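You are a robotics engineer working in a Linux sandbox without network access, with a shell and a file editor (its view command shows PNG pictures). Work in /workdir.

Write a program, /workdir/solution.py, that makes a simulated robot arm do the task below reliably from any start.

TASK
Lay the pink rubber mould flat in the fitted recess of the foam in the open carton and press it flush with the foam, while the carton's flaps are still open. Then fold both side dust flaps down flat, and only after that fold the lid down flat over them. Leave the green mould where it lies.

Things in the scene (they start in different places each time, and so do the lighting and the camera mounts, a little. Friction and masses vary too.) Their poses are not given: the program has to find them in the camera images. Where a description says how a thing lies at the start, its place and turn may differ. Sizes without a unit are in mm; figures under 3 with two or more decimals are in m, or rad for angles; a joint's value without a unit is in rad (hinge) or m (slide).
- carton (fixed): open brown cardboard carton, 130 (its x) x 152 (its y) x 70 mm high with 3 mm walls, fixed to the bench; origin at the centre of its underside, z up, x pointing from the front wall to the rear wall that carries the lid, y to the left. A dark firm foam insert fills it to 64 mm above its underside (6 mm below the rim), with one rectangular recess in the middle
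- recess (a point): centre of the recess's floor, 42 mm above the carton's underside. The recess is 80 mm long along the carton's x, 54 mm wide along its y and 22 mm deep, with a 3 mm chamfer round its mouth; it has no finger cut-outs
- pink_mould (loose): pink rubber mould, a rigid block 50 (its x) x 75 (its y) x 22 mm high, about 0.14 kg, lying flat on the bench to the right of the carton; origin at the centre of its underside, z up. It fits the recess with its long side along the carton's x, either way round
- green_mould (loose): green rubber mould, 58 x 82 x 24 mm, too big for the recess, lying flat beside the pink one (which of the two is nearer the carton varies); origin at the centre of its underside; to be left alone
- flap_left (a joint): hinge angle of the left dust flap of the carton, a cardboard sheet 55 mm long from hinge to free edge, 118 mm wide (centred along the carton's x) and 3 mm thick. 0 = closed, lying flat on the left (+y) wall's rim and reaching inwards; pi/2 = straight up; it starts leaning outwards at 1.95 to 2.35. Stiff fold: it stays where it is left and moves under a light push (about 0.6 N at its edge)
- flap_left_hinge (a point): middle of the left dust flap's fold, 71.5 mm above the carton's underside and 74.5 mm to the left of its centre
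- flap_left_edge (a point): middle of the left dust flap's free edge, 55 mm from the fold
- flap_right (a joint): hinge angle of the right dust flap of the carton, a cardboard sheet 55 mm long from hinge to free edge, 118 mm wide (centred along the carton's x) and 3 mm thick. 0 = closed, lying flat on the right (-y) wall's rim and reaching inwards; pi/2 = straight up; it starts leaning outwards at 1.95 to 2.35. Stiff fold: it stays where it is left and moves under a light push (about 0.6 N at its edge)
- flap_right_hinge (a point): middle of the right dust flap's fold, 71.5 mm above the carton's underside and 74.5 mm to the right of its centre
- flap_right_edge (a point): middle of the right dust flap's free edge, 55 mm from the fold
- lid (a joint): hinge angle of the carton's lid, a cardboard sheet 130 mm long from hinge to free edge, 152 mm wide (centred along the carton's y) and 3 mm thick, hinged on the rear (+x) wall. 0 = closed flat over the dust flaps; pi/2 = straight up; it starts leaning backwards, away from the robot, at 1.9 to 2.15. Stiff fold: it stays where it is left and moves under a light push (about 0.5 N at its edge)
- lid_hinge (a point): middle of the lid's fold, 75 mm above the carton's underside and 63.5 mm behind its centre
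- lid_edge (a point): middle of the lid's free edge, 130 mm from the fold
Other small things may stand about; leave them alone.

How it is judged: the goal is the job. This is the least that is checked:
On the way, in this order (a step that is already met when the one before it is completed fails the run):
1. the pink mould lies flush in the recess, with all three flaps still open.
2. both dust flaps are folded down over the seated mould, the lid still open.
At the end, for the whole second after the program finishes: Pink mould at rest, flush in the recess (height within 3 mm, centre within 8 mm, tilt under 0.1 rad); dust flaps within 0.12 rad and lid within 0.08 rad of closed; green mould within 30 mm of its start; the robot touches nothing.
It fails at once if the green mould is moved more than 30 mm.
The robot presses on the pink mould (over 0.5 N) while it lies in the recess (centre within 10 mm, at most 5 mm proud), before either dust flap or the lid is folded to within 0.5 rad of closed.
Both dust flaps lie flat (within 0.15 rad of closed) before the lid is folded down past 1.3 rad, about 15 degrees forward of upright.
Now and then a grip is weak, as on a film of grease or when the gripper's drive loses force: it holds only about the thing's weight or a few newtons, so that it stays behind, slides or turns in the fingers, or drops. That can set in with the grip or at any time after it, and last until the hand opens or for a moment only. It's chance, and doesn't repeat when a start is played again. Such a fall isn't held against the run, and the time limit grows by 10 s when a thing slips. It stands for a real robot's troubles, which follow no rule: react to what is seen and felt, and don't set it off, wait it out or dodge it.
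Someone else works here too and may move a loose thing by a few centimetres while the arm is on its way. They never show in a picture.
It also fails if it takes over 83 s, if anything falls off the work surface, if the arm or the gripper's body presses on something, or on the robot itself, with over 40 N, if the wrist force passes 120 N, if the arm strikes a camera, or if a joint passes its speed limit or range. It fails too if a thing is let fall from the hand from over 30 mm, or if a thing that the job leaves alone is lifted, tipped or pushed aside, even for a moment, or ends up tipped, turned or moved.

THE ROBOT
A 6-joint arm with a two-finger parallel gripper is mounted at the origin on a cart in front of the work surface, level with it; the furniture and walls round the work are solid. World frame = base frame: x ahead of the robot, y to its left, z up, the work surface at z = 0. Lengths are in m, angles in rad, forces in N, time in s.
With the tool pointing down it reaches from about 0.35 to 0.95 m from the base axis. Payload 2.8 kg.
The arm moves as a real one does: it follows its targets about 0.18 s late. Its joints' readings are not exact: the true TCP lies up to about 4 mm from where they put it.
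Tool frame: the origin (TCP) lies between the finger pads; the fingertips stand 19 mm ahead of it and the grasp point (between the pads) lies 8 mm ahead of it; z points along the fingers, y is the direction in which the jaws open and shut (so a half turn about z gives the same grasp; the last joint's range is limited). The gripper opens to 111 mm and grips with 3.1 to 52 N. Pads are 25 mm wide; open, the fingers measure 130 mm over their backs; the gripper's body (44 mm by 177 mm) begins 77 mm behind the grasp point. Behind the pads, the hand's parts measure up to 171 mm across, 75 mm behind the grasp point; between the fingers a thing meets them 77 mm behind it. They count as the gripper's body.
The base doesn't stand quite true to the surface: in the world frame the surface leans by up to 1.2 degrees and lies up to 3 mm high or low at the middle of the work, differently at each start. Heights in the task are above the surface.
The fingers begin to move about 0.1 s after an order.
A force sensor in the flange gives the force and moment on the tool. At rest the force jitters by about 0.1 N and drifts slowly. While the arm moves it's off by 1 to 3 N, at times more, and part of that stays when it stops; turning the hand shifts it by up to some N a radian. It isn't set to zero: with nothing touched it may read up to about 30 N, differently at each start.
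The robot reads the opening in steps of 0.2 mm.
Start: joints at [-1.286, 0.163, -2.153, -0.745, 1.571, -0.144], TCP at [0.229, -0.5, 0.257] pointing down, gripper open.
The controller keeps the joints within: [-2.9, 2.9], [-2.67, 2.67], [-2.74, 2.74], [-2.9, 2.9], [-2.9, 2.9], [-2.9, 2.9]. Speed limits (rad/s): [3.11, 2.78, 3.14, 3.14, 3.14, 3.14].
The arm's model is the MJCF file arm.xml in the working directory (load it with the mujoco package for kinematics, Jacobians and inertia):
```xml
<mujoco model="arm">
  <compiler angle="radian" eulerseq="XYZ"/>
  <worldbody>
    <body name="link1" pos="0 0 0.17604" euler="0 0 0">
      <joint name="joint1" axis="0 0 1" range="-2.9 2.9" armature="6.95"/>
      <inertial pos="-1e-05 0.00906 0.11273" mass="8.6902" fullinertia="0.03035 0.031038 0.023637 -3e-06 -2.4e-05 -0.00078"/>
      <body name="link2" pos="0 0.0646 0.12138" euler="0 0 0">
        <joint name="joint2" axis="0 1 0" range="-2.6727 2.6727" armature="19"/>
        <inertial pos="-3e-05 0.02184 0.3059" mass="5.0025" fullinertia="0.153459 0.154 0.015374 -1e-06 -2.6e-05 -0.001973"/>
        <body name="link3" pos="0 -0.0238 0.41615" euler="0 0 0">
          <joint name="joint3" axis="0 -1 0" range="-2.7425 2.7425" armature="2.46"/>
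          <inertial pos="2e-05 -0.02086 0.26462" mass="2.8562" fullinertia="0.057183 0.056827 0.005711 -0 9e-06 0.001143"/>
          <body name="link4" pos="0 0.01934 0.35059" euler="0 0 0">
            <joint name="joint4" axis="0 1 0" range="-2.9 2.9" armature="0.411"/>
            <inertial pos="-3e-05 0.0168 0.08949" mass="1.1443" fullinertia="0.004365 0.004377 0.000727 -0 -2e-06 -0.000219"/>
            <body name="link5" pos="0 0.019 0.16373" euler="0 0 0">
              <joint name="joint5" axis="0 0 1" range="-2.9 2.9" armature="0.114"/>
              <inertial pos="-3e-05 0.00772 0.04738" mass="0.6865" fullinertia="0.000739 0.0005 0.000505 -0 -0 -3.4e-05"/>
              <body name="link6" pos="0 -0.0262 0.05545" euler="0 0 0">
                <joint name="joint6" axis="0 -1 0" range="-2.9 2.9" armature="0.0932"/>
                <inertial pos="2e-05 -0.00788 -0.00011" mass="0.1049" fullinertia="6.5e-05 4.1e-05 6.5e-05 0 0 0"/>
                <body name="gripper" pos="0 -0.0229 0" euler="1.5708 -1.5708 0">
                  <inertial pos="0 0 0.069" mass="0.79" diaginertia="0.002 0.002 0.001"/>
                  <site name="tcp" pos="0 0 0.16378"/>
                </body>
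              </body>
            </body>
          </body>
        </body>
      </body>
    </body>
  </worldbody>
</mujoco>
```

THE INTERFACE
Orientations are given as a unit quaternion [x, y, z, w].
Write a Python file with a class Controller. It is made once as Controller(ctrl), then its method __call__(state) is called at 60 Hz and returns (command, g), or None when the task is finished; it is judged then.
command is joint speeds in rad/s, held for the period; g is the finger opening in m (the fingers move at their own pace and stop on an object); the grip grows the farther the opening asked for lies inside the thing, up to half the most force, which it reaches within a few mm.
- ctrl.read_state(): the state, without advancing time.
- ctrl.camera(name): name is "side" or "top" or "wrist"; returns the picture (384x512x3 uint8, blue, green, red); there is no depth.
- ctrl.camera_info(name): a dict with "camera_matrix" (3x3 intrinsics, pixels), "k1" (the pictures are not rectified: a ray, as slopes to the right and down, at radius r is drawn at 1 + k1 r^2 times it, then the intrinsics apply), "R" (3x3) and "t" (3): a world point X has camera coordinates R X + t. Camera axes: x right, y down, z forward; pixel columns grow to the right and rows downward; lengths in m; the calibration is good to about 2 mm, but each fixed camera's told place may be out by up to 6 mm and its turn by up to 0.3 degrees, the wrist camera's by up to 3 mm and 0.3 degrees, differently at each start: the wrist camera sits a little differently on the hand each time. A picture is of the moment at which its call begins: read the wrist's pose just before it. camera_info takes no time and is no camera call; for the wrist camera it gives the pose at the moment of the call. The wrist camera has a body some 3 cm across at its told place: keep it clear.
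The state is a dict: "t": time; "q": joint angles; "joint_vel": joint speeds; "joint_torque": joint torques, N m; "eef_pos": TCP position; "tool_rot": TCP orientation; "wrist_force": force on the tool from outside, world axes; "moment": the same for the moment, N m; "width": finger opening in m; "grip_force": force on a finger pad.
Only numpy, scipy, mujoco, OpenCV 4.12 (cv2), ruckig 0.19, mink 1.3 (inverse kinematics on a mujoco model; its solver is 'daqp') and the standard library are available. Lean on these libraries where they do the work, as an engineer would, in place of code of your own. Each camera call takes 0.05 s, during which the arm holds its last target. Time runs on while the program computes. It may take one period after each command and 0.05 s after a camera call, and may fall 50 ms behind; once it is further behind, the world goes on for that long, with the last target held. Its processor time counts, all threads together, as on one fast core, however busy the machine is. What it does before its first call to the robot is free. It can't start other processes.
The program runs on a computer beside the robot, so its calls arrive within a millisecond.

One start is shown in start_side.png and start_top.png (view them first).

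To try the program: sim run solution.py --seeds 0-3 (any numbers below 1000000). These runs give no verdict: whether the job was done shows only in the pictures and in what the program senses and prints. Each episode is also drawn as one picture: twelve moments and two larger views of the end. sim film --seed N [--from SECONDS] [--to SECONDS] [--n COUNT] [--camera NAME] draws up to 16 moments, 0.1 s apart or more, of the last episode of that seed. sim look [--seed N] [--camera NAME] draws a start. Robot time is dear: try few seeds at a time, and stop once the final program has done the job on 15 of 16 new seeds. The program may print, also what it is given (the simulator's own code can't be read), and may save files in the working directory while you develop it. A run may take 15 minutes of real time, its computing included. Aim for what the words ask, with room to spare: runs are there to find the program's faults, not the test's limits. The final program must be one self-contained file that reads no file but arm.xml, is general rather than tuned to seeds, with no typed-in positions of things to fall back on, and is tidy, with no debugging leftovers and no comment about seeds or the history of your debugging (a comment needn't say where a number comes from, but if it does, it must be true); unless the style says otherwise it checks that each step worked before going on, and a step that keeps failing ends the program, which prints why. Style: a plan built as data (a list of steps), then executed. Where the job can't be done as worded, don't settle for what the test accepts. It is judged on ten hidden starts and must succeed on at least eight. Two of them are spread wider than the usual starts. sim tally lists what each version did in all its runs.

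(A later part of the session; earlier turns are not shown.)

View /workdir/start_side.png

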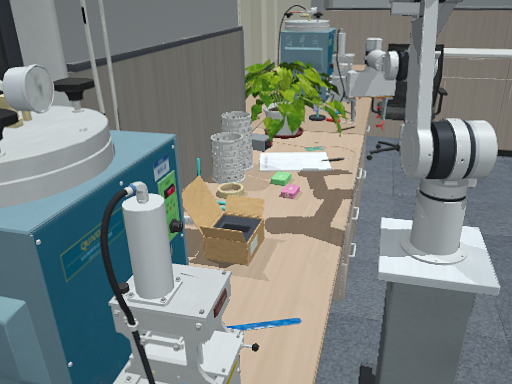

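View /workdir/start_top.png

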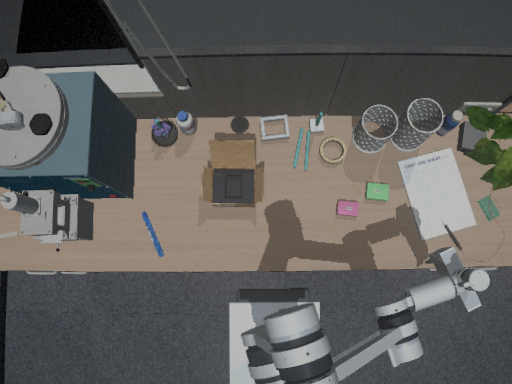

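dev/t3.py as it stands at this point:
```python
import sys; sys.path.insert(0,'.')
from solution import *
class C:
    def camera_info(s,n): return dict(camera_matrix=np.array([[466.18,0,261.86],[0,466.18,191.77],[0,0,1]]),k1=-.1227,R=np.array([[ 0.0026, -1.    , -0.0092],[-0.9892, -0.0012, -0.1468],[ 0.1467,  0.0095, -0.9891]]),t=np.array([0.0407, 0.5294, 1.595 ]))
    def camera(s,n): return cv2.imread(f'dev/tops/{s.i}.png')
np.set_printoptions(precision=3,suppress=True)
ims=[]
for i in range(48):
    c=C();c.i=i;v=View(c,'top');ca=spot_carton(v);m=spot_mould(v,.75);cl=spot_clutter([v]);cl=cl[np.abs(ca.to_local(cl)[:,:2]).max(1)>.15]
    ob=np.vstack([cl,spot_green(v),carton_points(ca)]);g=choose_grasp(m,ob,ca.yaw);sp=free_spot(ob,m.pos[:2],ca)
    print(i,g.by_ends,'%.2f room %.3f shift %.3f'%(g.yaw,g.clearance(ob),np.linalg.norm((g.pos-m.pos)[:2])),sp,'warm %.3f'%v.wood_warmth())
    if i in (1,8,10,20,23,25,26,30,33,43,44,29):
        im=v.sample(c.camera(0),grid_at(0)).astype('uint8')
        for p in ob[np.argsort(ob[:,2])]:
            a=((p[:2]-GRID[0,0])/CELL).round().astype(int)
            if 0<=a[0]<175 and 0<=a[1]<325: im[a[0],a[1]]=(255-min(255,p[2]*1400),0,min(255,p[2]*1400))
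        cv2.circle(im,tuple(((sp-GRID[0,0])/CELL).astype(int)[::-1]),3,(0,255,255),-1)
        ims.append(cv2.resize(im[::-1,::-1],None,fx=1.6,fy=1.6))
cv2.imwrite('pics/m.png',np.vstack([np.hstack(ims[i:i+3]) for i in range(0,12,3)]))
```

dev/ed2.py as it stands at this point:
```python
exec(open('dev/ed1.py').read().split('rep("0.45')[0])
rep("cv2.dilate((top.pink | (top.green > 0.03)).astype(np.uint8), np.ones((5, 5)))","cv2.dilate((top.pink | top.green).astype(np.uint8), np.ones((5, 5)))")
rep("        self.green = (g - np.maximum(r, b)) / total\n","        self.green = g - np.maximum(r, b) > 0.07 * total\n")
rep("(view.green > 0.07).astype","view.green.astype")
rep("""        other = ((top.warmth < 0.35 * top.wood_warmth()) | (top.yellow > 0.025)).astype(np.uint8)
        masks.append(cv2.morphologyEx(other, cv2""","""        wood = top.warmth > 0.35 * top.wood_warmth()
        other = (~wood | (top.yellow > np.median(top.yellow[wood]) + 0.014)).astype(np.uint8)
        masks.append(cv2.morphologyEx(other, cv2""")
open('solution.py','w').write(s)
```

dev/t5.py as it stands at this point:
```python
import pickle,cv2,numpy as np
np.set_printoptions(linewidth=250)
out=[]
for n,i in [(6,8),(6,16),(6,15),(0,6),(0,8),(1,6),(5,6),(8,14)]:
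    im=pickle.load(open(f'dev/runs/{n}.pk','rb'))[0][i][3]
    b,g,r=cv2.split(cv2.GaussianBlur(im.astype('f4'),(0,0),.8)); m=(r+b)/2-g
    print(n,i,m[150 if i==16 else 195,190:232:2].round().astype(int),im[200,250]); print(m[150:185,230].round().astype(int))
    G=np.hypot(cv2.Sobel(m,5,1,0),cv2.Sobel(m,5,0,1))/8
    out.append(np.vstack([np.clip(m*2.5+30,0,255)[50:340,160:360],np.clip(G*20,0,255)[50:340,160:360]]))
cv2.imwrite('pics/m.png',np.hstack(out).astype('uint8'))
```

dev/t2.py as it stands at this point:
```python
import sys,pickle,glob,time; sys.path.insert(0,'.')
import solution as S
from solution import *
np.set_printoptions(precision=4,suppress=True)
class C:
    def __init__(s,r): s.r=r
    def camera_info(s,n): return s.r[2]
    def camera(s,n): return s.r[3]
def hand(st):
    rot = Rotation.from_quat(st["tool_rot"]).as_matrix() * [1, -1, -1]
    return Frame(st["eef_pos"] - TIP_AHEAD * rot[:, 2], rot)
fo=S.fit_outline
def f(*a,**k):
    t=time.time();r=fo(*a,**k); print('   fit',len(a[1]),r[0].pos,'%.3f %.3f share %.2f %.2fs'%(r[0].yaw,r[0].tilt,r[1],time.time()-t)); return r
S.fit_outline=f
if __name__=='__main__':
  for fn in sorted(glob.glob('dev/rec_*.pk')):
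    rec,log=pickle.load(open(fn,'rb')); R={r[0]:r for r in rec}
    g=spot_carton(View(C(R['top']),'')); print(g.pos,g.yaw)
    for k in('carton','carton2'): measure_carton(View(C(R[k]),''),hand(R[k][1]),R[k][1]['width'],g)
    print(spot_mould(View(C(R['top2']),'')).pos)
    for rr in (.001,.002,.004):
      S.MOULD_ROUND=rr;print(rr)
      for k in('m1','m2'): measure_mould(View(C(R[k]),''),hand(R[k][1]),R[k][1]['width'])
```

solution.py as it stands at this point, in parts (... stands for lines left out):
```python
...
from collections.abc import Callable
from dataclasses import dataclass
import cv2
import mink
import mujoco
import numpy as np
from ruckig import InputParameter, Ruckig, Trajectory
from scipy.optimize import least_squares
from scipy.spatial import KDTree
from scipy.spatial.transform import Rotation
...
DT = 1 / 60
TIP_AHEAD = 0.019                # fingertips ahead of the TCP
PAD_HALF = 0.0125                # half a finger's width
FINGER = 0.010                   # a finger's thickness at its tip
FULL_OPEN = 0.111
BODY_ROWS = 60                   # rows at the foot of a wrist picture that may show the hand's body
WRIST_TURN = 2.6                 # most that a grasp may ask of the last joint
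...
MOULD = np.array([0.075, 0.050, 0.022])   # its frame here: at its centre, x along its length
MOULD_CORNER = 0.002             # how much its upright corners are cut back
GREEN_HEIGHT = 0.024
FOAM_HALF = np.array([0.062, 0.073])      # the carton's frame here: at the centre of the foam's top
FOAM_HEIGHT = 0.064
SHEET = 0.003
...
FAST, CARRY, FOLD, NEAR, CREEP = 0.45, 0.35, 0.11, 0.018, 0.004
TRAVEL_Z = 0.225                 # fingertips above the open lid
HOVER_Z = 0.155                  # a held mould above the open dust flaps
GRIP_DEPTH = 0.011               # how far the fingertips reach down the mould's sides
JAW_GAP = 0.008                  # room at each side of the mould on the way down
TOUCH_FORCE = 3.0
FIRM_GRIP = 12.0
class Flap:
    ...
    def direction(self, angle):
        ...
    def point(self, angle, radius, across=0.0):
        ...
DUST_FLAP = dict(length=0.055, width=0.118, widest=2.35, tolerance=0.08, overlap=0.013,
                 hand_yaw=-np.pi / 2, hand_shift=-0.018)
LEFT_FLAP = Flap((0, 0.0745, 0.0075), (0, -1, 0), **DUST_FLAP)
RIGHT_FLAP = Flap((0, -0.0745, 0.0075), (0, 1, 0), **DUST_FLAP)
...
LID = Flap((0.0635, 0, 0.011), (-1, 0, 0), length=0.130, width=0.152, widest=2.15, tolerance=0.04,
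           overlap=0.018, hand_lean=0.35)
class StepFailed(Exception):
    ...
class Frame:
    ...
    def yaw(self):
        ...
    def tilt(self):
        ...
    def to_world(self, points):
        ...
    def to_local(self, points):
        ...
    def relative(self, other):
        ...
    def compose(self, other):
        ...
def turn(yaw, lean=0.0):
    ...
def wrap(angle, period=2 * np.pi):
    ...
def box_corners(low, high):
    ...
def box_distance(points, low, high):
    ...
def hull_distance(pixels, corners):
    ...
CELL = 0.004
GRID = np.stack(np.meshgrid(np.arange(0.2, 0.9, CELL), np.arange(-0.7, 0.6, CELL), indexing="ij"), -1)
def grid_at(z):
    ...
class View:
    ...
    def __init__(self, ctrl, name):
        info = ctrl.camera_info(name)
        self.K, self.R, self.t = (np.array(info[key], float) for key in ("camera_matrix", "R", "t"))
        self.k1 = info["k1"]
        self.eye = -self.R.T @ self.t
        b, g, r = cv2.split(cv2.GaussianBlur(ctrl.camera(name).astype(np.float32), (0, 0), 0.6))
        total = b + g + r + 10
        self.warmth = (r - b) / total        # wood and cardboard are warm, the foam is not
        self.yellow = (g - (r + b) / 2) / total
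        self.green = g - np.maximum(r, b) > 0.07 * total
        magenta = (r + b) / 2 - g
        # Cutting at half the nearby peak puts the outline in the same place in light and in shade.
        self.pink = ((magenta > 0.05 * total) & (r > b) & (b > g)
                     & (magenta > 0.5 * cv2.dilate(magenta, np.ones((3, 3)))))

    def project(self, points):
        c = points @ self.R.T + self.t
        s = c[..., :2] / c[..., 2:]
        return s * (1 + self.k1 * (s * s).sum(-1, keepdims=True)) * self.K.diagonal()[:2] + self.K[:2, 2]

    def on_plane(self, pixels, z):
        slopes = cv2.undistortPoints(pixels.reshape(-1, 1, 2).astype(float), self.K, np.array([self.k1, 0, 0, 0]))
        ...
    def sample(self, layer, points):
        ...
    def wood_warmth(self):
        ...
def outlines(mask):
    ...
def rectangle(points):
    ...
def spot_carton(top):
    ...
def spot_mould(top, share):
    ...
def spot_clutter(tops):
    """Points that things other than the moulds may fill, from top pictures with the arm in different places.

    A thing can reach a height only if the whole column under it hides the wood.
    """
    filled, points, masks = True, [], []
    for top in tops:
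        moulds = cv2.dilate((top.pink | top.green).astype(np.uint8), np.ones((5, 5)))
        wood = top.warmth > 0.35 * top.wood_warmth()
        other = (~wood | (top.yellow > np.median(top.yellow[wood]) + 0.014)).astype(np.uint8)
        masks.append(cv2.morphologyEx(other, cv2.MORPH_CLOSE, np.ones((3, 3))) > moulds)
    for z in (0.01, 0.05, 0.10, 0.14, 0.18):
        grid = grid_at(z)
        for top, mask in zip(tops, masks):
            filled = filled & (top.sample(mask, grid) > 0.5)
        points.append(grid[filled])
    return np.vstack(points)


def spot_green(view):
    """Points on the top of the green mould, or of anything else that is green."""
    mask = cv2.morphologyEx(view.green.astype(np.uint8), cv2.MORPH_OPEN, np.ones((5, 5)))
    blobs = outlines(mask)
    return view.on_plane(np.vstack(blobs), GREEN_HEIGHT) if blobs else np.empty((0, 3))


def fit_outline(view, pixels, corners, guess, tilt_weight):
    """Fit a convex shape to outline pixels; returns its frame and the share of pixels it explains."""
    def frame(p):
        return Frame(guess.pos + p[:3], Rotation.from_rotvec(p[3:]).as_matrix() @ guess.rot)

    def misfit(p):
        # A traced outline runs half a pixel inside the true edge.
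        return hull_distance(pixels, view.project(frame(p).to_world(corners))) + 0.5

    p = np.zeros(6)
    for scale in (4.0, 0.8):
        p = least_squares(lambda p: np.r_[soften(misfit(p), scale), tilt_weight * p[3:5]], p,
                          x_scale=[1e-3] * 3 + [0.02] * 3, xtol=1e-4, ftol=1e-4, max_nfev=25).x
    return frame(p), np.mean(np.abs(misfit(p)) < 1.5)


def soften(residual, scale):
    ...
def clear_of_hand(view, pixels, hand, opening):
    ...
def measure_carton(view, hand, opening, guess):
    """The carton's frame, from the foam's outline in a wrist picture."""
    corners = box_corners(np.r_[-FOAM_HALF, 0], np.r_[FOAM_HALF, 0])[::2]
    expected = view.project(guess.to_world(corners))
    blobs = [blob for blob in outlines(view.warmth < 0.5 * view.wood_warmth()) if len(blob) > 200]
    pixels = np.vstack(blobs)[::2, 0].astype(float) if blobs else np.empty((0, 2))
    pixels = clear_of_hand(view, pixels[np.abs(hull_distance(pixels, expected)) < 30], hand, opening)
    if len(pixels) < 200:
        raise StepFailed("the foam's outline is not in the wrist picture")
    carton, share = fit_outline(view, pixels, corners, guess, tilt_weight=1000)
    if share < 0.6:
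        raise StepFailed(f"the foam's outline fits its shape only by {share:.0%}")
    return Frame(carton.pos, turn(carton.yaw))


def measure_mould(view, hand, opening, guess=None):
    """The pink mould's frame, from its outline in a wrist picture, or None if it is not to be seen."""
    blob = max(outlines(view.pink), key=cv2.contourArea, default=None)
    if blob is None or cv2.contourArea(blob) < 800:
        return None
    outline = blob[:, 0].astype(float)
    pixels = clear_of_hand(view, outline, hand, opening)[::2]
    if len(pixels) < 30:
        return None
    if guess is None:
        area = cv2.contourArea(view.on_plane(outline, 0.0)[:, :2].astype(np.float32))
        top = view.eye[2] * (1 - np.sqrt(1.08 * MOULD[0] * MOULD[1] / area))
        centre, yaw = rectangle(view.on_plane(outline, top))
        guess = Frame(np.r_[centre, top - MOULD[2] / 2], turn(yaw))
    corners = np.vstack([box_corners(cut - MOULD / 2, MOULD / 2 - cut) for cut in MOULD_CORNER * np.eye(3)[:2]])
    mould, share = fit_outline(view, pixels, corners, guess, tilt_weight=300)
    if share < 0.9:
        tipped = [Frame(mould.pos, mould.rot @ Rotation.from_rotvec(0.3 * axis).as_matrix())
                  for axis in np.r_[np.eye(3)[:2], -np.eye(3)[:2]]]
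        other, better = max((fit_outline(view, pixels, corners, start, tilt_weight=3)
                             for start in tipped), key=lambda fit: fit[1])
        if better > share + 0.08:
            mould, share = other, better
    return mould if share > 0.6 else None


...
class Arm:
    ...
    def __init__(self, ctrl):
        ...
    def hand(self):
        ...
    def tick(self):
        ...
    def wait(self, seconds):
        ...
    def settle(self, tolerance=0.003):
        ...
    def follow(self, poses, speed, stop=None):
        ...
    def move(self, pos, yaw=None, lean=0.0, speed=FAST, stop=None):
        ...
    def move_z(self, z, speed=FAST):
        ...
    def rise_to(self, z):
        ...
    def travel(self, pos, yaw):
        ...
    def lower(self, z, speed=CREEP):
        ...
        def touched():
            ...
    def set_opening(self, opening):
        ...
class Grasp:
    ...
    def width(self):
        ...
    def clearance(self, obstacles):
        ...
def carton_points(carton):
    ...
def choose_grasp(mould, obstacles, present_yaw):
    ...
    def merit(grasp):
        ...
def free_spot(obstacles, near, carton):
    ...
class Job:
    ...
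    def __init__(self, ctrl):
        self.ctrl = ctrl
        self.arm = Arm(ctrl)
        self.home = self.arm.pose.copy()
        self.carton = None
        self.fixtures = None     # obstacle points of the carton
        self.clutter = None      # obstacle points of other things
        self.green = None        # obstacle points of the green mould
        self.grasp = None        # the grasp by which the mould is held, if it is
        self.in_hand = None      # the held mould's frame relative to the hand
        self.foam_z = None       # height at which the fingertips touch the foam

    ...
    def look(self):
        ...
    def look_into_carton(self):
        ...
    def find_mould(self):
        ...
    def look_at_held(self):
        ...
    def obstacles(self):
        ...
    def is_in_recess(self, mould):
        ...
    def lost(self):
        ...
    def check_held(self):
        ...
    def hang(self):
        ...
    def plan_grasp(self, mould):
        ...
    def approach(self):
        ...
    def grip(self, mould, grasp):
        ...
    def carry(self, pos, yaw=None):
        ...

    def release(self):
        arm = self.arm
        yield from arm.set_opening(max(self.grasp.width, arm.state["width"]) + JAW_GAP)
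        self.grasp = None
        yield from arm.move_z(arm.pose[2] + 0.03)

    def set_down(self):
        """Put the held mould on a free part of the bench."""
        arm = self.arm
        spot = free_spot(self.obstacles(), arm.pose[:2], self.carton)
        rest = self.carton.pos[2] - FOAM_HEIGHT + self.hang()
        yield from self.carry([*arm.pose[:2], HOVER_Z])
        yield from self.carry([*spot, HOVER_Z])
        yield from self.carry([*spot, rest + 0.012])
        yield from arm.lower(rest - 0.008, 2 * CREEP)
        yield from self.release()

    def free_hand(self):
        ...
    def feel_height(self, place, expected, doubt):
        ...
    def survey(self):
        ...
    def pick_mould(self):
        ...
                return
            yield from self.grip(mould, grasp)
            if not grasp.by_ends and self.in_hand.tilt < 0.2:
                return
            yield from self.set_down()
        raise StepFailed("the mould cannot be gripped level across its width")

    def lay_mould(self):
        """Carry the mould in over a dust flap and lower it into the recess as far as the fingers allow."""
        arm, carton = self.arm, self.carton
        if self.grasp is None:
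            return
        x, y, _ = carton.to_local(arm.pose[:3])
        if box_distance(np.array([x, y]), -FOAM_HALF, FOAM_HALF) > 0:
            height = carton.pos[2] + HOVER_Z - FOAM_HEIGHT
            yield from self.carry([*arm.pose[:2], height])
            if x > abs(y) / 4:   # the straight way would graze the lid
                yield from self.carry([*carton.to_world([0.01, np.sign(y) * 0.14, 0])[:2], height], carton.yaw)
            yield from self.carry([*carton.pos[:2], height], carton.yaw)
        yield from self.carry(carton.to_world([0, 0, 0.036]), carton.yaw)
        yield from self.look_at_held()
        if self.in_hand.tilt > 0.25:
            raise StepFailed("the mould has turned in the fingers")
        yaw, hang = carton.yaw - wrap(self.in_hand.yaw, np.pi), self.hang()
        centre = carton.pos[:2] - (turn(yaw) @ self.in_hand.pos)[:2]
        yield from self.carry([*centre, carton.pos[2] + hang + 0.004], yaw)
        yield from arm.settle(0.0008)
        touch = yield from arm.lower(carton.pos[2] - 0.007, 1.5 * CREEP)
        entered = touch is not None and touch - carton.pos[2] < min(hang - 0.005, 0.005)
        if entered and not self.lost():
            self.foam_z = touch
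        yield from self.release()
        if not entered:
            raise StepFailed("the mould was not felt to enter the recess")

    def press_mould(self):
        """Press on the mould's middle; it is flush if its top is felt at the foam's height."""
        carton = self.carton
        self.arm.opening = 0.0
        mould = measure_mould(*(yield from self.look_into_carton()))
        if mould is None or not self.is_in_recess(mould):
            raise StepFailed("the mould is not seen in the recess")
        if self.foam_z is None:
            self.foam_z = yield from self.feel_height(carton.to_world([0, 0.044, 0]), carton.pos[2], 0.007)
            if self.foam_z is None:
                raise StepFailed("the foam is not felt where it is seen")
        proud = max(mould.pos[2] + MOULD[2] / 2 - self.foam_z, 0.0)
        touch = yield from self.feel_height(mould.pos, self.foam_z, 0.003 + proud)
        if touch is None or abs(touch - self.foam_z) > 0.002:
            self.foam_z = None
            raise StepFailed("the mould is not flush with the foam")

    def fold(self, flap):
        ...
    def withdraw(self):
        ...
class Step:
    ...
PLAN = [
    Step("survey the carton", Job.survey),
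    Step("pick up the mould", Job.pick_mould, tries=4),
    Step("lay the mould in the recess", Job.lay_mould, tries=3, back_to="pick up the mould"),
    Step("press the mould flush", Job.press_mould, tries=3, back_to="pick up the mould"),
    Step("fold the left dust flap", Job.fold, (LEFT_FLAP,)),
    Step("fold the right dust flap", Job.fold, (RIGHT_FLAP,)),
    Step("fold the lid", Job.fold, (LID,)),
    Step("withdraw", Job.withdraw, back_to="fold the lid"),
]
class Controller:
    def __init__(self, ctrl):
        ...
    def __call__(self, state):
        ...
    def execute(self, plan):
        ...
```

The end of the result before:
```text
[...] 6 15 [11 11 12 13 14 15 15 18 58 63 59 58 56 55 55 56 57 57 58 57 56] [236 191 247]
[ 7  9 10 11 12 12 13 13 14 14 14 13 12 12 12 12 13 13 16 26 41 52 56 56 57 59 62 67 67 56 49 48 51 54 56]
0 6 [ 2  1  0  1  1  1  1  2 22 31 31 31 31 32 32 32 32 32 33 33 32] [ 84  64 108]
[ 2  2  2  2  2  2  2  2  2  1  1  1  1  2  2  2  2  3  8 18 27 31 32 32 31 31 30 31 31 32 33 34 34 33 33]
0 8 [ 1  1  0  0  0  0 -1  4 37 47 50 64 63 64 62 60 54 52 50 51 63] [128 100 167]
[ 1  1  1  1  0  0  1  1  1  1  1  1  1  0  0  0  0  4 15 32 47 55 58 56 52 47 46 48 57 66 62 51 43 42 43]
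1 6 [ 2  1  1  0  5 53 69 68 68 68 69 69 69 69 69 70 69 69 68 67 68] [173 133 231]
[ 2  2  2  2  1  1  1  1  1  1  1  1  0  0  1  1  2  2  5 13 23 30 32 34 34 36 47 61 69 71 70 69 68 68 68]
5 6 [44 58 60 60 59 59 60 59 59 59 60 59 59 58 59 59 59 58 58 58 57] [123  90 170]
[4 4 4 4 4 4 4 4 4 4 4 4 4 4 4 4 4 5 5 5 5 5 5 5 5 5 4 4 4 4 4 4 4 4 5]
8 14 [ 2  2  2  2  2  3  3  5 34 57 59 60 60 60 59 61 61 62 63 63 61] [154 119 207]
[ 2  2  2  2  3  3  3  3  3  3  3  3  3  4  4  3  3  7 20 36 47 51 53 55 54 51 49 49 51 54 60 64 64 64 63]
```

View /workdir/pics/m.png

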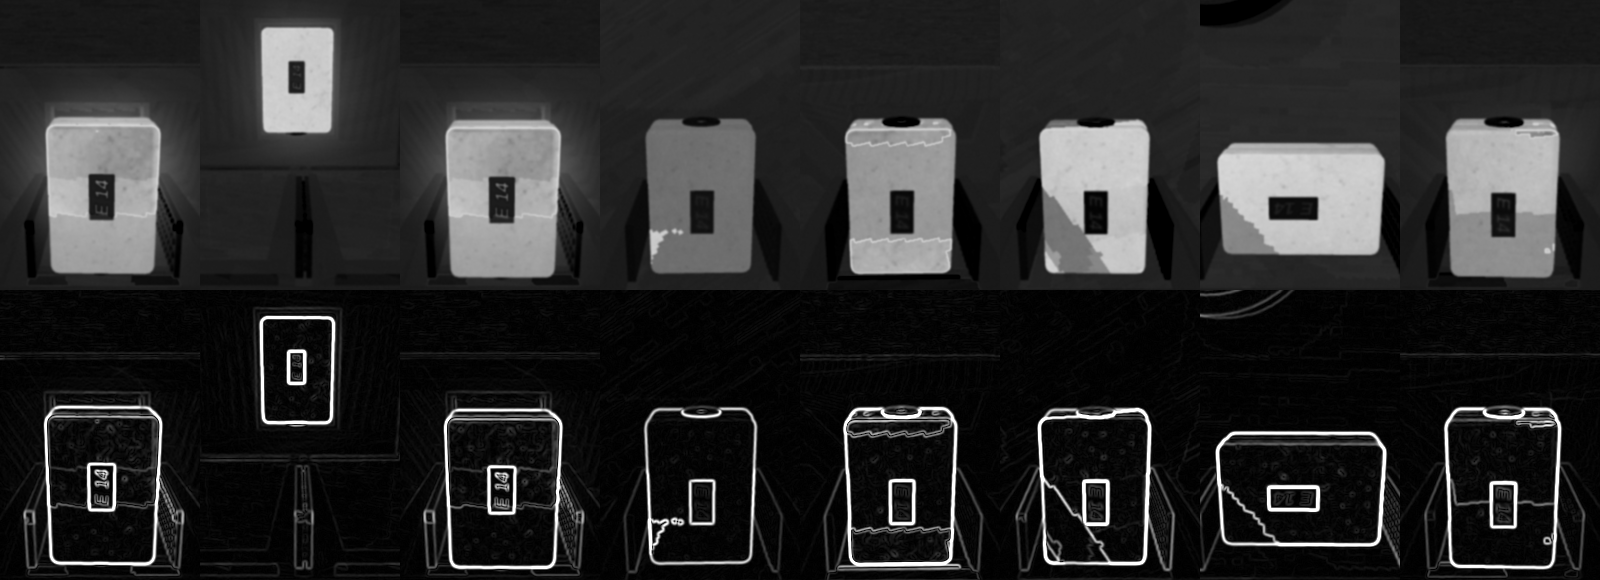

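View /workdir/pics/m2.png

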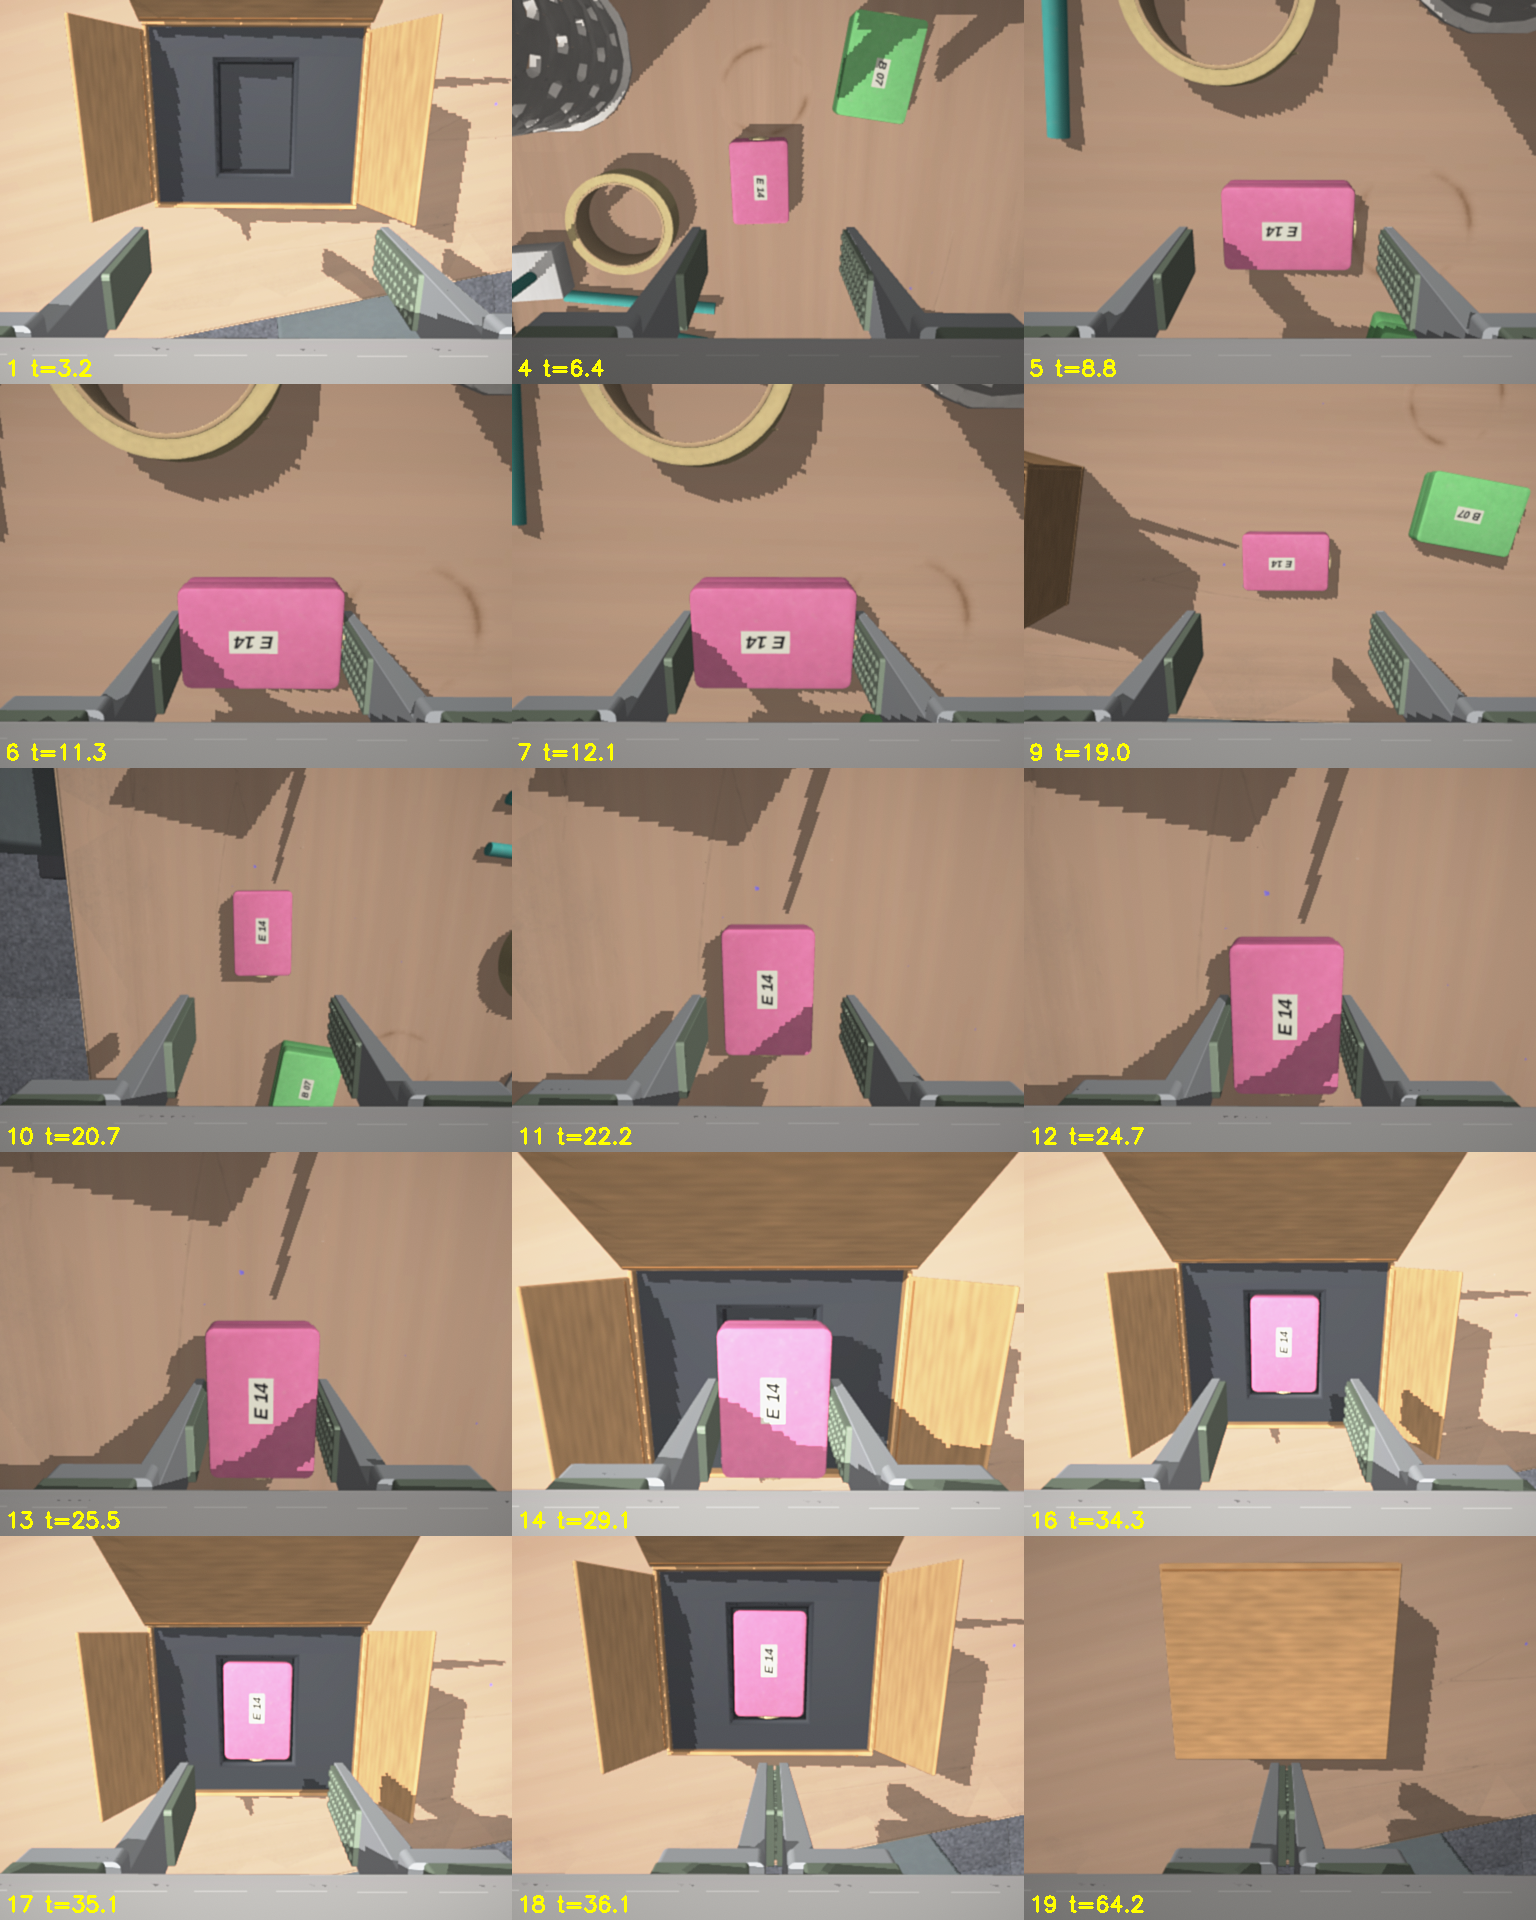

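```bash
cd /workdir; cat > dev/ed4.py <<'E'
exec(open('dev/ed1.py').read().split('rep("0.45')[0])
between("        magenta = (r + b) / 2 - g","\n    def project",'''        self.magenta = (r + b) / 2 - g
        self.pink = (self.magenta > np.minimum(0.05 * total, 25)) & (r > 0.9 * b) & (b > g)
''')
rep('''        # A traced outline runs half a pixel inside the true edge.
''','')
rep("frame(p).to_world(corners))) + 0.5","frame(p).to_world(corners))) + inset")
rep('''def fit_outline(view, pixels, corners, guess, tilt_weight):
    """Fit a convex shape to outline pixels; returns its frame and the share of pixels it explains."""''',
'''def fit_outline(view, pixels, corners, guess, tilt_weight, inset=0.0):
    """Fit a convex shape to pixels that lie inset inside its outline; returns its frame and the share that fit."""''')
rep("tilt_weight=1000)","tilt_weight=1000, inset=0.5)")
between("def measure_mould","    if len(pixels) < 30",'''def pink_outline(view):
    """Pixels on the pink mould's outline, or None.

    Sharp edges are used, because in strong light the mould's colour glows onto the dark foam.
    """
    blob = max(outlines(view.pink), key=cv2.contourArea, default=None)
    if blob is None or cv2.contourArea(blob) < 800:
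        return None
    region = cv2.drawContours(np.zeros(view.pink.shape, np.uint8), [blob], 0, 1, cv2.FILLED)
    level = np.percentile(view.magenta[region > 0], 90)
    edges = cv2.Canny(np.clip(view.magenta * 100 / level + 50, 0, 255).astype(np.uint8), 55, 100, L2gradient=True)
    strong = cv2.dilate(((view.magenta > 0.35 * level) & (region > 0)).astype(np.uint8), np.ones((5, 5)))
    pixels = np.argwhere(edges & strong)[:, ::-1].astype(float)
    return pixels[hull_distance(pixels, pixels) > -2] if len(pixels) > 100 else None


def measure_mould(view, hand, opening, guess=None):
    """The pink mould's frame, from its outline in a wrist picture, or None if it is not to be seen."""
    outline = pink_outline(view)
    if outline is None:
        return None
    pixels = clear_of_hand(view, outline, hand, opening)
''')
rep("cv2.contourArea(view.on_plane(outline, 0.0)[:, :2].astype(np.float32))","cv2.contourArea(cv2.convexHull(view.on_plane(outline, 0.0)[:, :2].astype(np.float32)))")
rep('''        points.append(grid[filled])
''','''        if z == 0.10:            # thin streaks come from low things that lie along the line of sight
            filled = cv2.morphologyEx(filled.astype(np.uint8), cv2.MORPH_OPEN, np.ones((5, 5))) > 0
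        points.append(grid[filled])
''')
rep('''    def lay_mould(self):
        """Carry the mould in over a dust flap and lower it into the recess as far as the fingers allow."""
        arm, carton = self.arm, self.carton
        if self.grasp is None:
            return
''','''    def insert(self):
        """Carry the mould in over a dust flap and lower it into the recess as far as the fingers allow."""
        arm, carton = self.arm, self.carton
''')
between("        entered = touch is not","        if self.foam_z is None:",'''        if touch is not None and touch - carton.pos[2] < hang / 2 and not self.lost():
            self.foam_z = touch  # the mould is in, so it was the fingertips that touched
        yield from self.release()

@@    def lay_mould(self):
        if self.grasp:
            yield from self.insert()
        self.arm.opening = 0.0
        self.packed = measure_mould(*(yield from self.look_into_carton()))
        if self.packed is None or not self.is_in_recess(self.packed):
            self.foam_z = None
            raise StepFailed("the mould is not seen in the recess")

    def press_mould(self):
        """Press on the mould's middle; it is flush if its top is felt at the foam's height."""
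        carton, mould = self.carton, self.packed
''')
i=s.index("    def insert(self)"); j=s.index("@@"); ins=s[i:j]; s=s[:i]+s[j+2:]
rep("    def set_down(self):",ins+"    def set_down(self):")
rep("        self.foam_z = None       #","        self.packed = None       # the mould's frame in the recess\n        self.foam_z = None       #")
rep("proud = max(mould.pos[2] + MOULD[2] / 2 - self.foam_z, 0.0)","proud = max(mould.pos[2] + MOULD[2] / 2 - carton.pos[2], 0.0)")
open('solution.py','w').write(s)
E
python dev/ed4.py; cat > dev/t6.py <<'E'
import sys,pickle; sys.path.insert(0,'.'); sys.path.insert(0,'dev')
from t2 import C,hand,fo
import solution as S
from solution import *
def f(*a,**k):
    o=fo(*a,**k); f.s=max(f.s,o[1]); f.n+=1; return o
S.fit_outline=f
for n in map(int,sys.argv[1:]):
    rec,_=pickle.load(open(f'dev/runs/{n}.pk','rb')); f.s=f.n=0
    ca=measure_carton(View(C(rec[1]),''),hand(rec[1][1]),.111,spot_carton(View(C(rec[0]),''))); print(n,'carton',ca.pos*1e3,f.s)
    for k,r in enumerate(rec):
        if r[0]!='wrist' or k<3: continue
        f.s=f.n=0; h=hand(r[1]); m=measure_mould(View(C(r),''),h,r[1]['width'])
        if m is None: print('  ',k,None,f.s); continue
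        held=r[1]['grip_force']>5 and r[1]['width']>.04; l=ca.relative(m)
        tag,p=('held',h.relative(m)) if held else ('carton',l) if np.linalg.norm(l.pos)<.06 else ('bench',m)
        print('  ',k,tag,(p.pos*1e3).round(1),'%.3f %.3f share %.2f'%(wrap(p.yaw,np.pi),p.tilt,f.s),f.n)
E
python dev/t6.py 0 1 2 3 4 5 6 7 8;python dev/t3.py | awk '$2=="True" || $5<0.015 || $7>0'
```

View /workdir/pics/m.png

```text
0 carton [526.3913 100.6721  68.1806] 0.9973684210526316
   4 bench [ 366.2 -423.2    6.7] -0.564 0.001 share 0.98 1
   5 bench [ 366.1 -424.1    7.8] -0.565 0.001 share 0.99 1
   6 held [-1.6 -1.5 -5. ] 0.007 0.003 share 0.99 1
   7 held [-1.6 -1.5 -5.1] 0.006 0.005 share 1.00 1
   8 held [-1.4 -1.4 -4.4] 0.003 0.001 share 1.00 1
   9 carton [ -2.   -0.5 -12.4] 0.000 0.002 share 1.00 1
   10 None 0
1 carton [493.95   -61.4748  64.9353] 1.0
   4 bench [ 470.3 -357.7   11. ] -0.535 0.001 share 1.00 1
   5 bench [ 470.  -358.4   12.6] -0.535 0.002 share 0.99 1
   6 held [-1.9  1.2 -5.1] 0.003 0.004 share 0.99 1
   7 held [-1.9  1.2 -5.2] 0.003 0.004 share 1.00 1
   8 held [-1.6  1.1 -6.4] 0.005 0.003 share 0.99 1
   9 carton [ -1.2   1.9 -11.1] 0.001 0.000 share 1.00 1
   10 None 0
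2 carton [424.4516  60.6219  62.9721] 1.0
   4 bench [ 435.9 -102.8    2.2] -0.221 0.004 share 1.00 1
   5 bench [ 436.3 -102.8    5.9] -0.216 0.002 share 1.00 1
   6 held [-1.9 -0.1 -5.2] -1.567 0.001 share 0.99 1
   7 held [-1.9 -0.1 -5.2] -1.569 0.004 share 0.98 1
   9 bench [ 439.4 -162.7    1.7] -0.216 0.003 share 1.00 1
   10 bench [ 437.6 -156.4    6.7] -0.219 0.000 share 1.00 1
   11 bench [ 437.7 -157.     7.9] -0.219 0.002 share 0.99 1
   12 held [-1.9 -0.1 -5.1] -0.002 0.001 share 0.98 1
   13 held [-1.9 -0.1 -5.2] -0.002 0.005 share 0.99 1
   14 held [-1.7 -0.1 -4.9] -0.002 0.002 share 0.99 1
   15 carton [ -1.   -0.2 -12.9] 0.003 0.002 share 1.00 1
   16 None 0
3 carton [456.0426  93.0753  65.4039] 1.0
   4 bench [ 406.5 -249.3    3.1] 0.691 0.001 share 1.00 1
   5 bench [ 407.1 -249.5    6.4] 0.689 0.004 share 0.99 1
   6 held [-0.4  0.8  2.1] -0.000 0.003 share 0.98 1
   7 held [-0.4  0.8  2.1] -0.001 0.007 share 0.99 1
   8 held [-0.1  0.7  3.6] -0.002 0.002 share 0.97 1
   9 carton [  3.    0.2 -12.5] 0.002 0.001 share 1.00 1
   10 None 0
4 carton [425.3113  51.534   64.7811] 1.0
   4 bench [ 611.6 -275.3    7.9] 0.611 0.000 share 0.98 1
   5 bench [ 612.1 -275.7    9. ] 0.613 0.003 share 0.99 1
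   6 held [-15.1   0.1  -0. ] -0.005 0.002 share 0.99 1
   7 held [-15.    0.   -0.4] -0.005 0.005 share 0.99 1
   8 held [-14.7   0.    0.2] -0.003 0.006 share 0.97 1
   9 carton [  1.5   1.1 -12. ] 0.018 0.002 share 1.00 1
   10 None 0
5 carton [460.3652  67.8399  58.559 ] 1.0
   4 bench [ 572.5 -251.2    6.2] -1.541 0.000 share 0.98 1
   5 bench [ 570.4 -257.     5.3] -1.545 0.004 share 1.00 1
   6 held [-0.9 -1.8 -0.9] -1.570 0.002 share 0.98 1
   7 held [-0.9 -1.8 -1. ] 1.571 0.005 share 0.98 1
   9 bench [ 428.7 -199.     1.9] -1.541 0.001 share 1.00 1
   10 bench [ 435.  -200.6    1.5] -1.544 0.002 share 1.00 1
   11 bench [ 434.8 -201.1    4.1] -1.542 0.003 share 1.00 1
   12 held [-0.  -2.1  1.4] -0.001 0.001 share 0.97 1
   13 held [-0.  -2.   1.3] -0.002 0.006 share 0.97 1
   14 held [ 0.4 -2.1  3.6] 0.004 0.001 share 0.96 1
   16 carton [ -1.   -0.1 -11.6] -0.005 0.000 share 0.96 1
   17 carton [ -0.8  -0.  -11.7] -0.006 0.002 share 0.96 1
   18 carton [  0.1   0.3 -10.5] -0.012 0.002 share 1.00 1
   19 None 0
6 carton [519.0996 176.3293  63.4974] 0.9919354838709677
   4 bench [539.4 -78.6   4.8] -1.101 0.005 share 1.00 1
   5 bench [539.7 -77.4   6.3] -1.097 0.004 share 0.99 1
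   6 held [-0.2 -2.2 -2.5] -0.002 0.003 share 0.94 1
   7 held [-0.2 -2.2 -2.7] -0.001 0.005 share 0.94 1
   8 held [ 0.  -2.2 -0.2] -0.006 0.087 share 0.98 5
   10 bench [381.6 161.9   4.4] 0.145 0.001 share 1.00 1
   11 bench [382.5 162.2   4.4] 0.145 0.002 share 1.00 1
   12 bench [381.6 161.8   7. ] 0.144 0.003 share 1.00 1
   13 held [-1.  -2.4  1.5] -0.001 0.002 share 1.00 1
   14 held [-0.9 -2.4  1.6] -0.000 0.006 share 1.00 1
   15 held [-0.7 -2.4  3. ] 0.002 0.003 share 0.99 1
   16 carton [ -0.4   0.5 -13.5] -0.002 0.001 share 1.00 1
   18 carton [ -0.9   0.5 -13.5] -0.003 0.001 share 0.99 1
   19 carton [ -1.6   0.2 -13.6] 0.002 0.001 share 0.98 1
   20 carton [ -2.3   0.1 -15. ] -0.001 0.002 share 0.93 1
   22 carton [ -2.4   0.2 -15.3] -0.003 0.000 share 0.98 1
   24 carton [ -2.5   0.1 -15.6] -0.004 0.001 share 0.98 1
   25 carton [ -2.4   0.  -15.2] -0.006 0.001 share 0.96 1
   27 carton [ -2.2   0.1 -15.1] -0.000 0.000 share 0.94 1
   29 carton [ -2.5   0.1 -15.6] -0.004 0.001 share 0.99 1
   30 carton [ -2.3  -0.1 -15.4] -0.002 0.001 share 0.93 1
   32 carton [ -2.6   0.1 -11.7] -0.001 0.232 share 1.00 5
   34 carton [ -2.1   0.  -15.2] -0.002 0.001 share 0.97 1
   35 carton [ -2.2   0.1 -14.6] -0.005 0.001 share 0.98 1
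7 carton [565.0841  57.4843  68.5213] 1.0
   4 bench [ 544.7 -229.4   14.2] 1.000 0.001 share 1.00 1
   5 bench [ 545.1 -229.9   14.6] 0.993 0.003 share 0.99 1
   6 held [-0.9 -0.5 -0.9] -0.001 0.002 share 0.97 1
   7 held [-0.9 -0.4 -0.7] -0.002 0.003 share 0.98 1
   8 held [-0.3 -0.5  0.6] -0.001 0.003 share 0.95 1
   9 carton [ -1.4   1.3 -12.6] -0.019 0.002 share 1.00 1
   10 None 0
8 carton [528.9677 259.5664  67.052 ] 1.0
   4 bench [ 551.6 -243.9    6.7] -1.476 0.002 share 1.00 1
   5 bench [ 552.  -243.     8.1] -1.476 0.002 share 0.99 1
   6 held [-1.3 -2.2 -0.8] -0.005 0.004 share 0.96 1
   7 bench [ 552.4 -242.2    7.7] -1.470 0.004 share 0.99 1
   9 bench [ 552.3 -242.4    6.6] -1.474 0.001 share 1.00 1
   10 bench [ 552.4 -243.     6.2] -1.471 0.000 share 1.00 1
   11 bench [ 552.5 -242.5    8.3] -1.474 0.003 share 0.99 1
   12 held [-0.9 -2.3 -0.4] -0.002 0.003 share 0.94 1
   13 held [-0.9 -2.3 -0.2] -0.000 0.007 share 0.96 1
   14 held [-0.7 -2.3 -0.1] -0.004 0.004 share 0.97 1
   15 carton [ -0.1  -1.2 -12.8] -0.003 0.002 share 0.99 1
   16 None 0
8 False 0.64 room 0.012 shift 0.000 [ 0.5  -0.22] warm 0.103
16 False -0.88 room 0.016 shift 0.015 [ 0.476 -0.388] warm 0.085
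26 True 1.37 room 0.012 shift 0.008 [ 0.44  -0.136] warm 0.079
```

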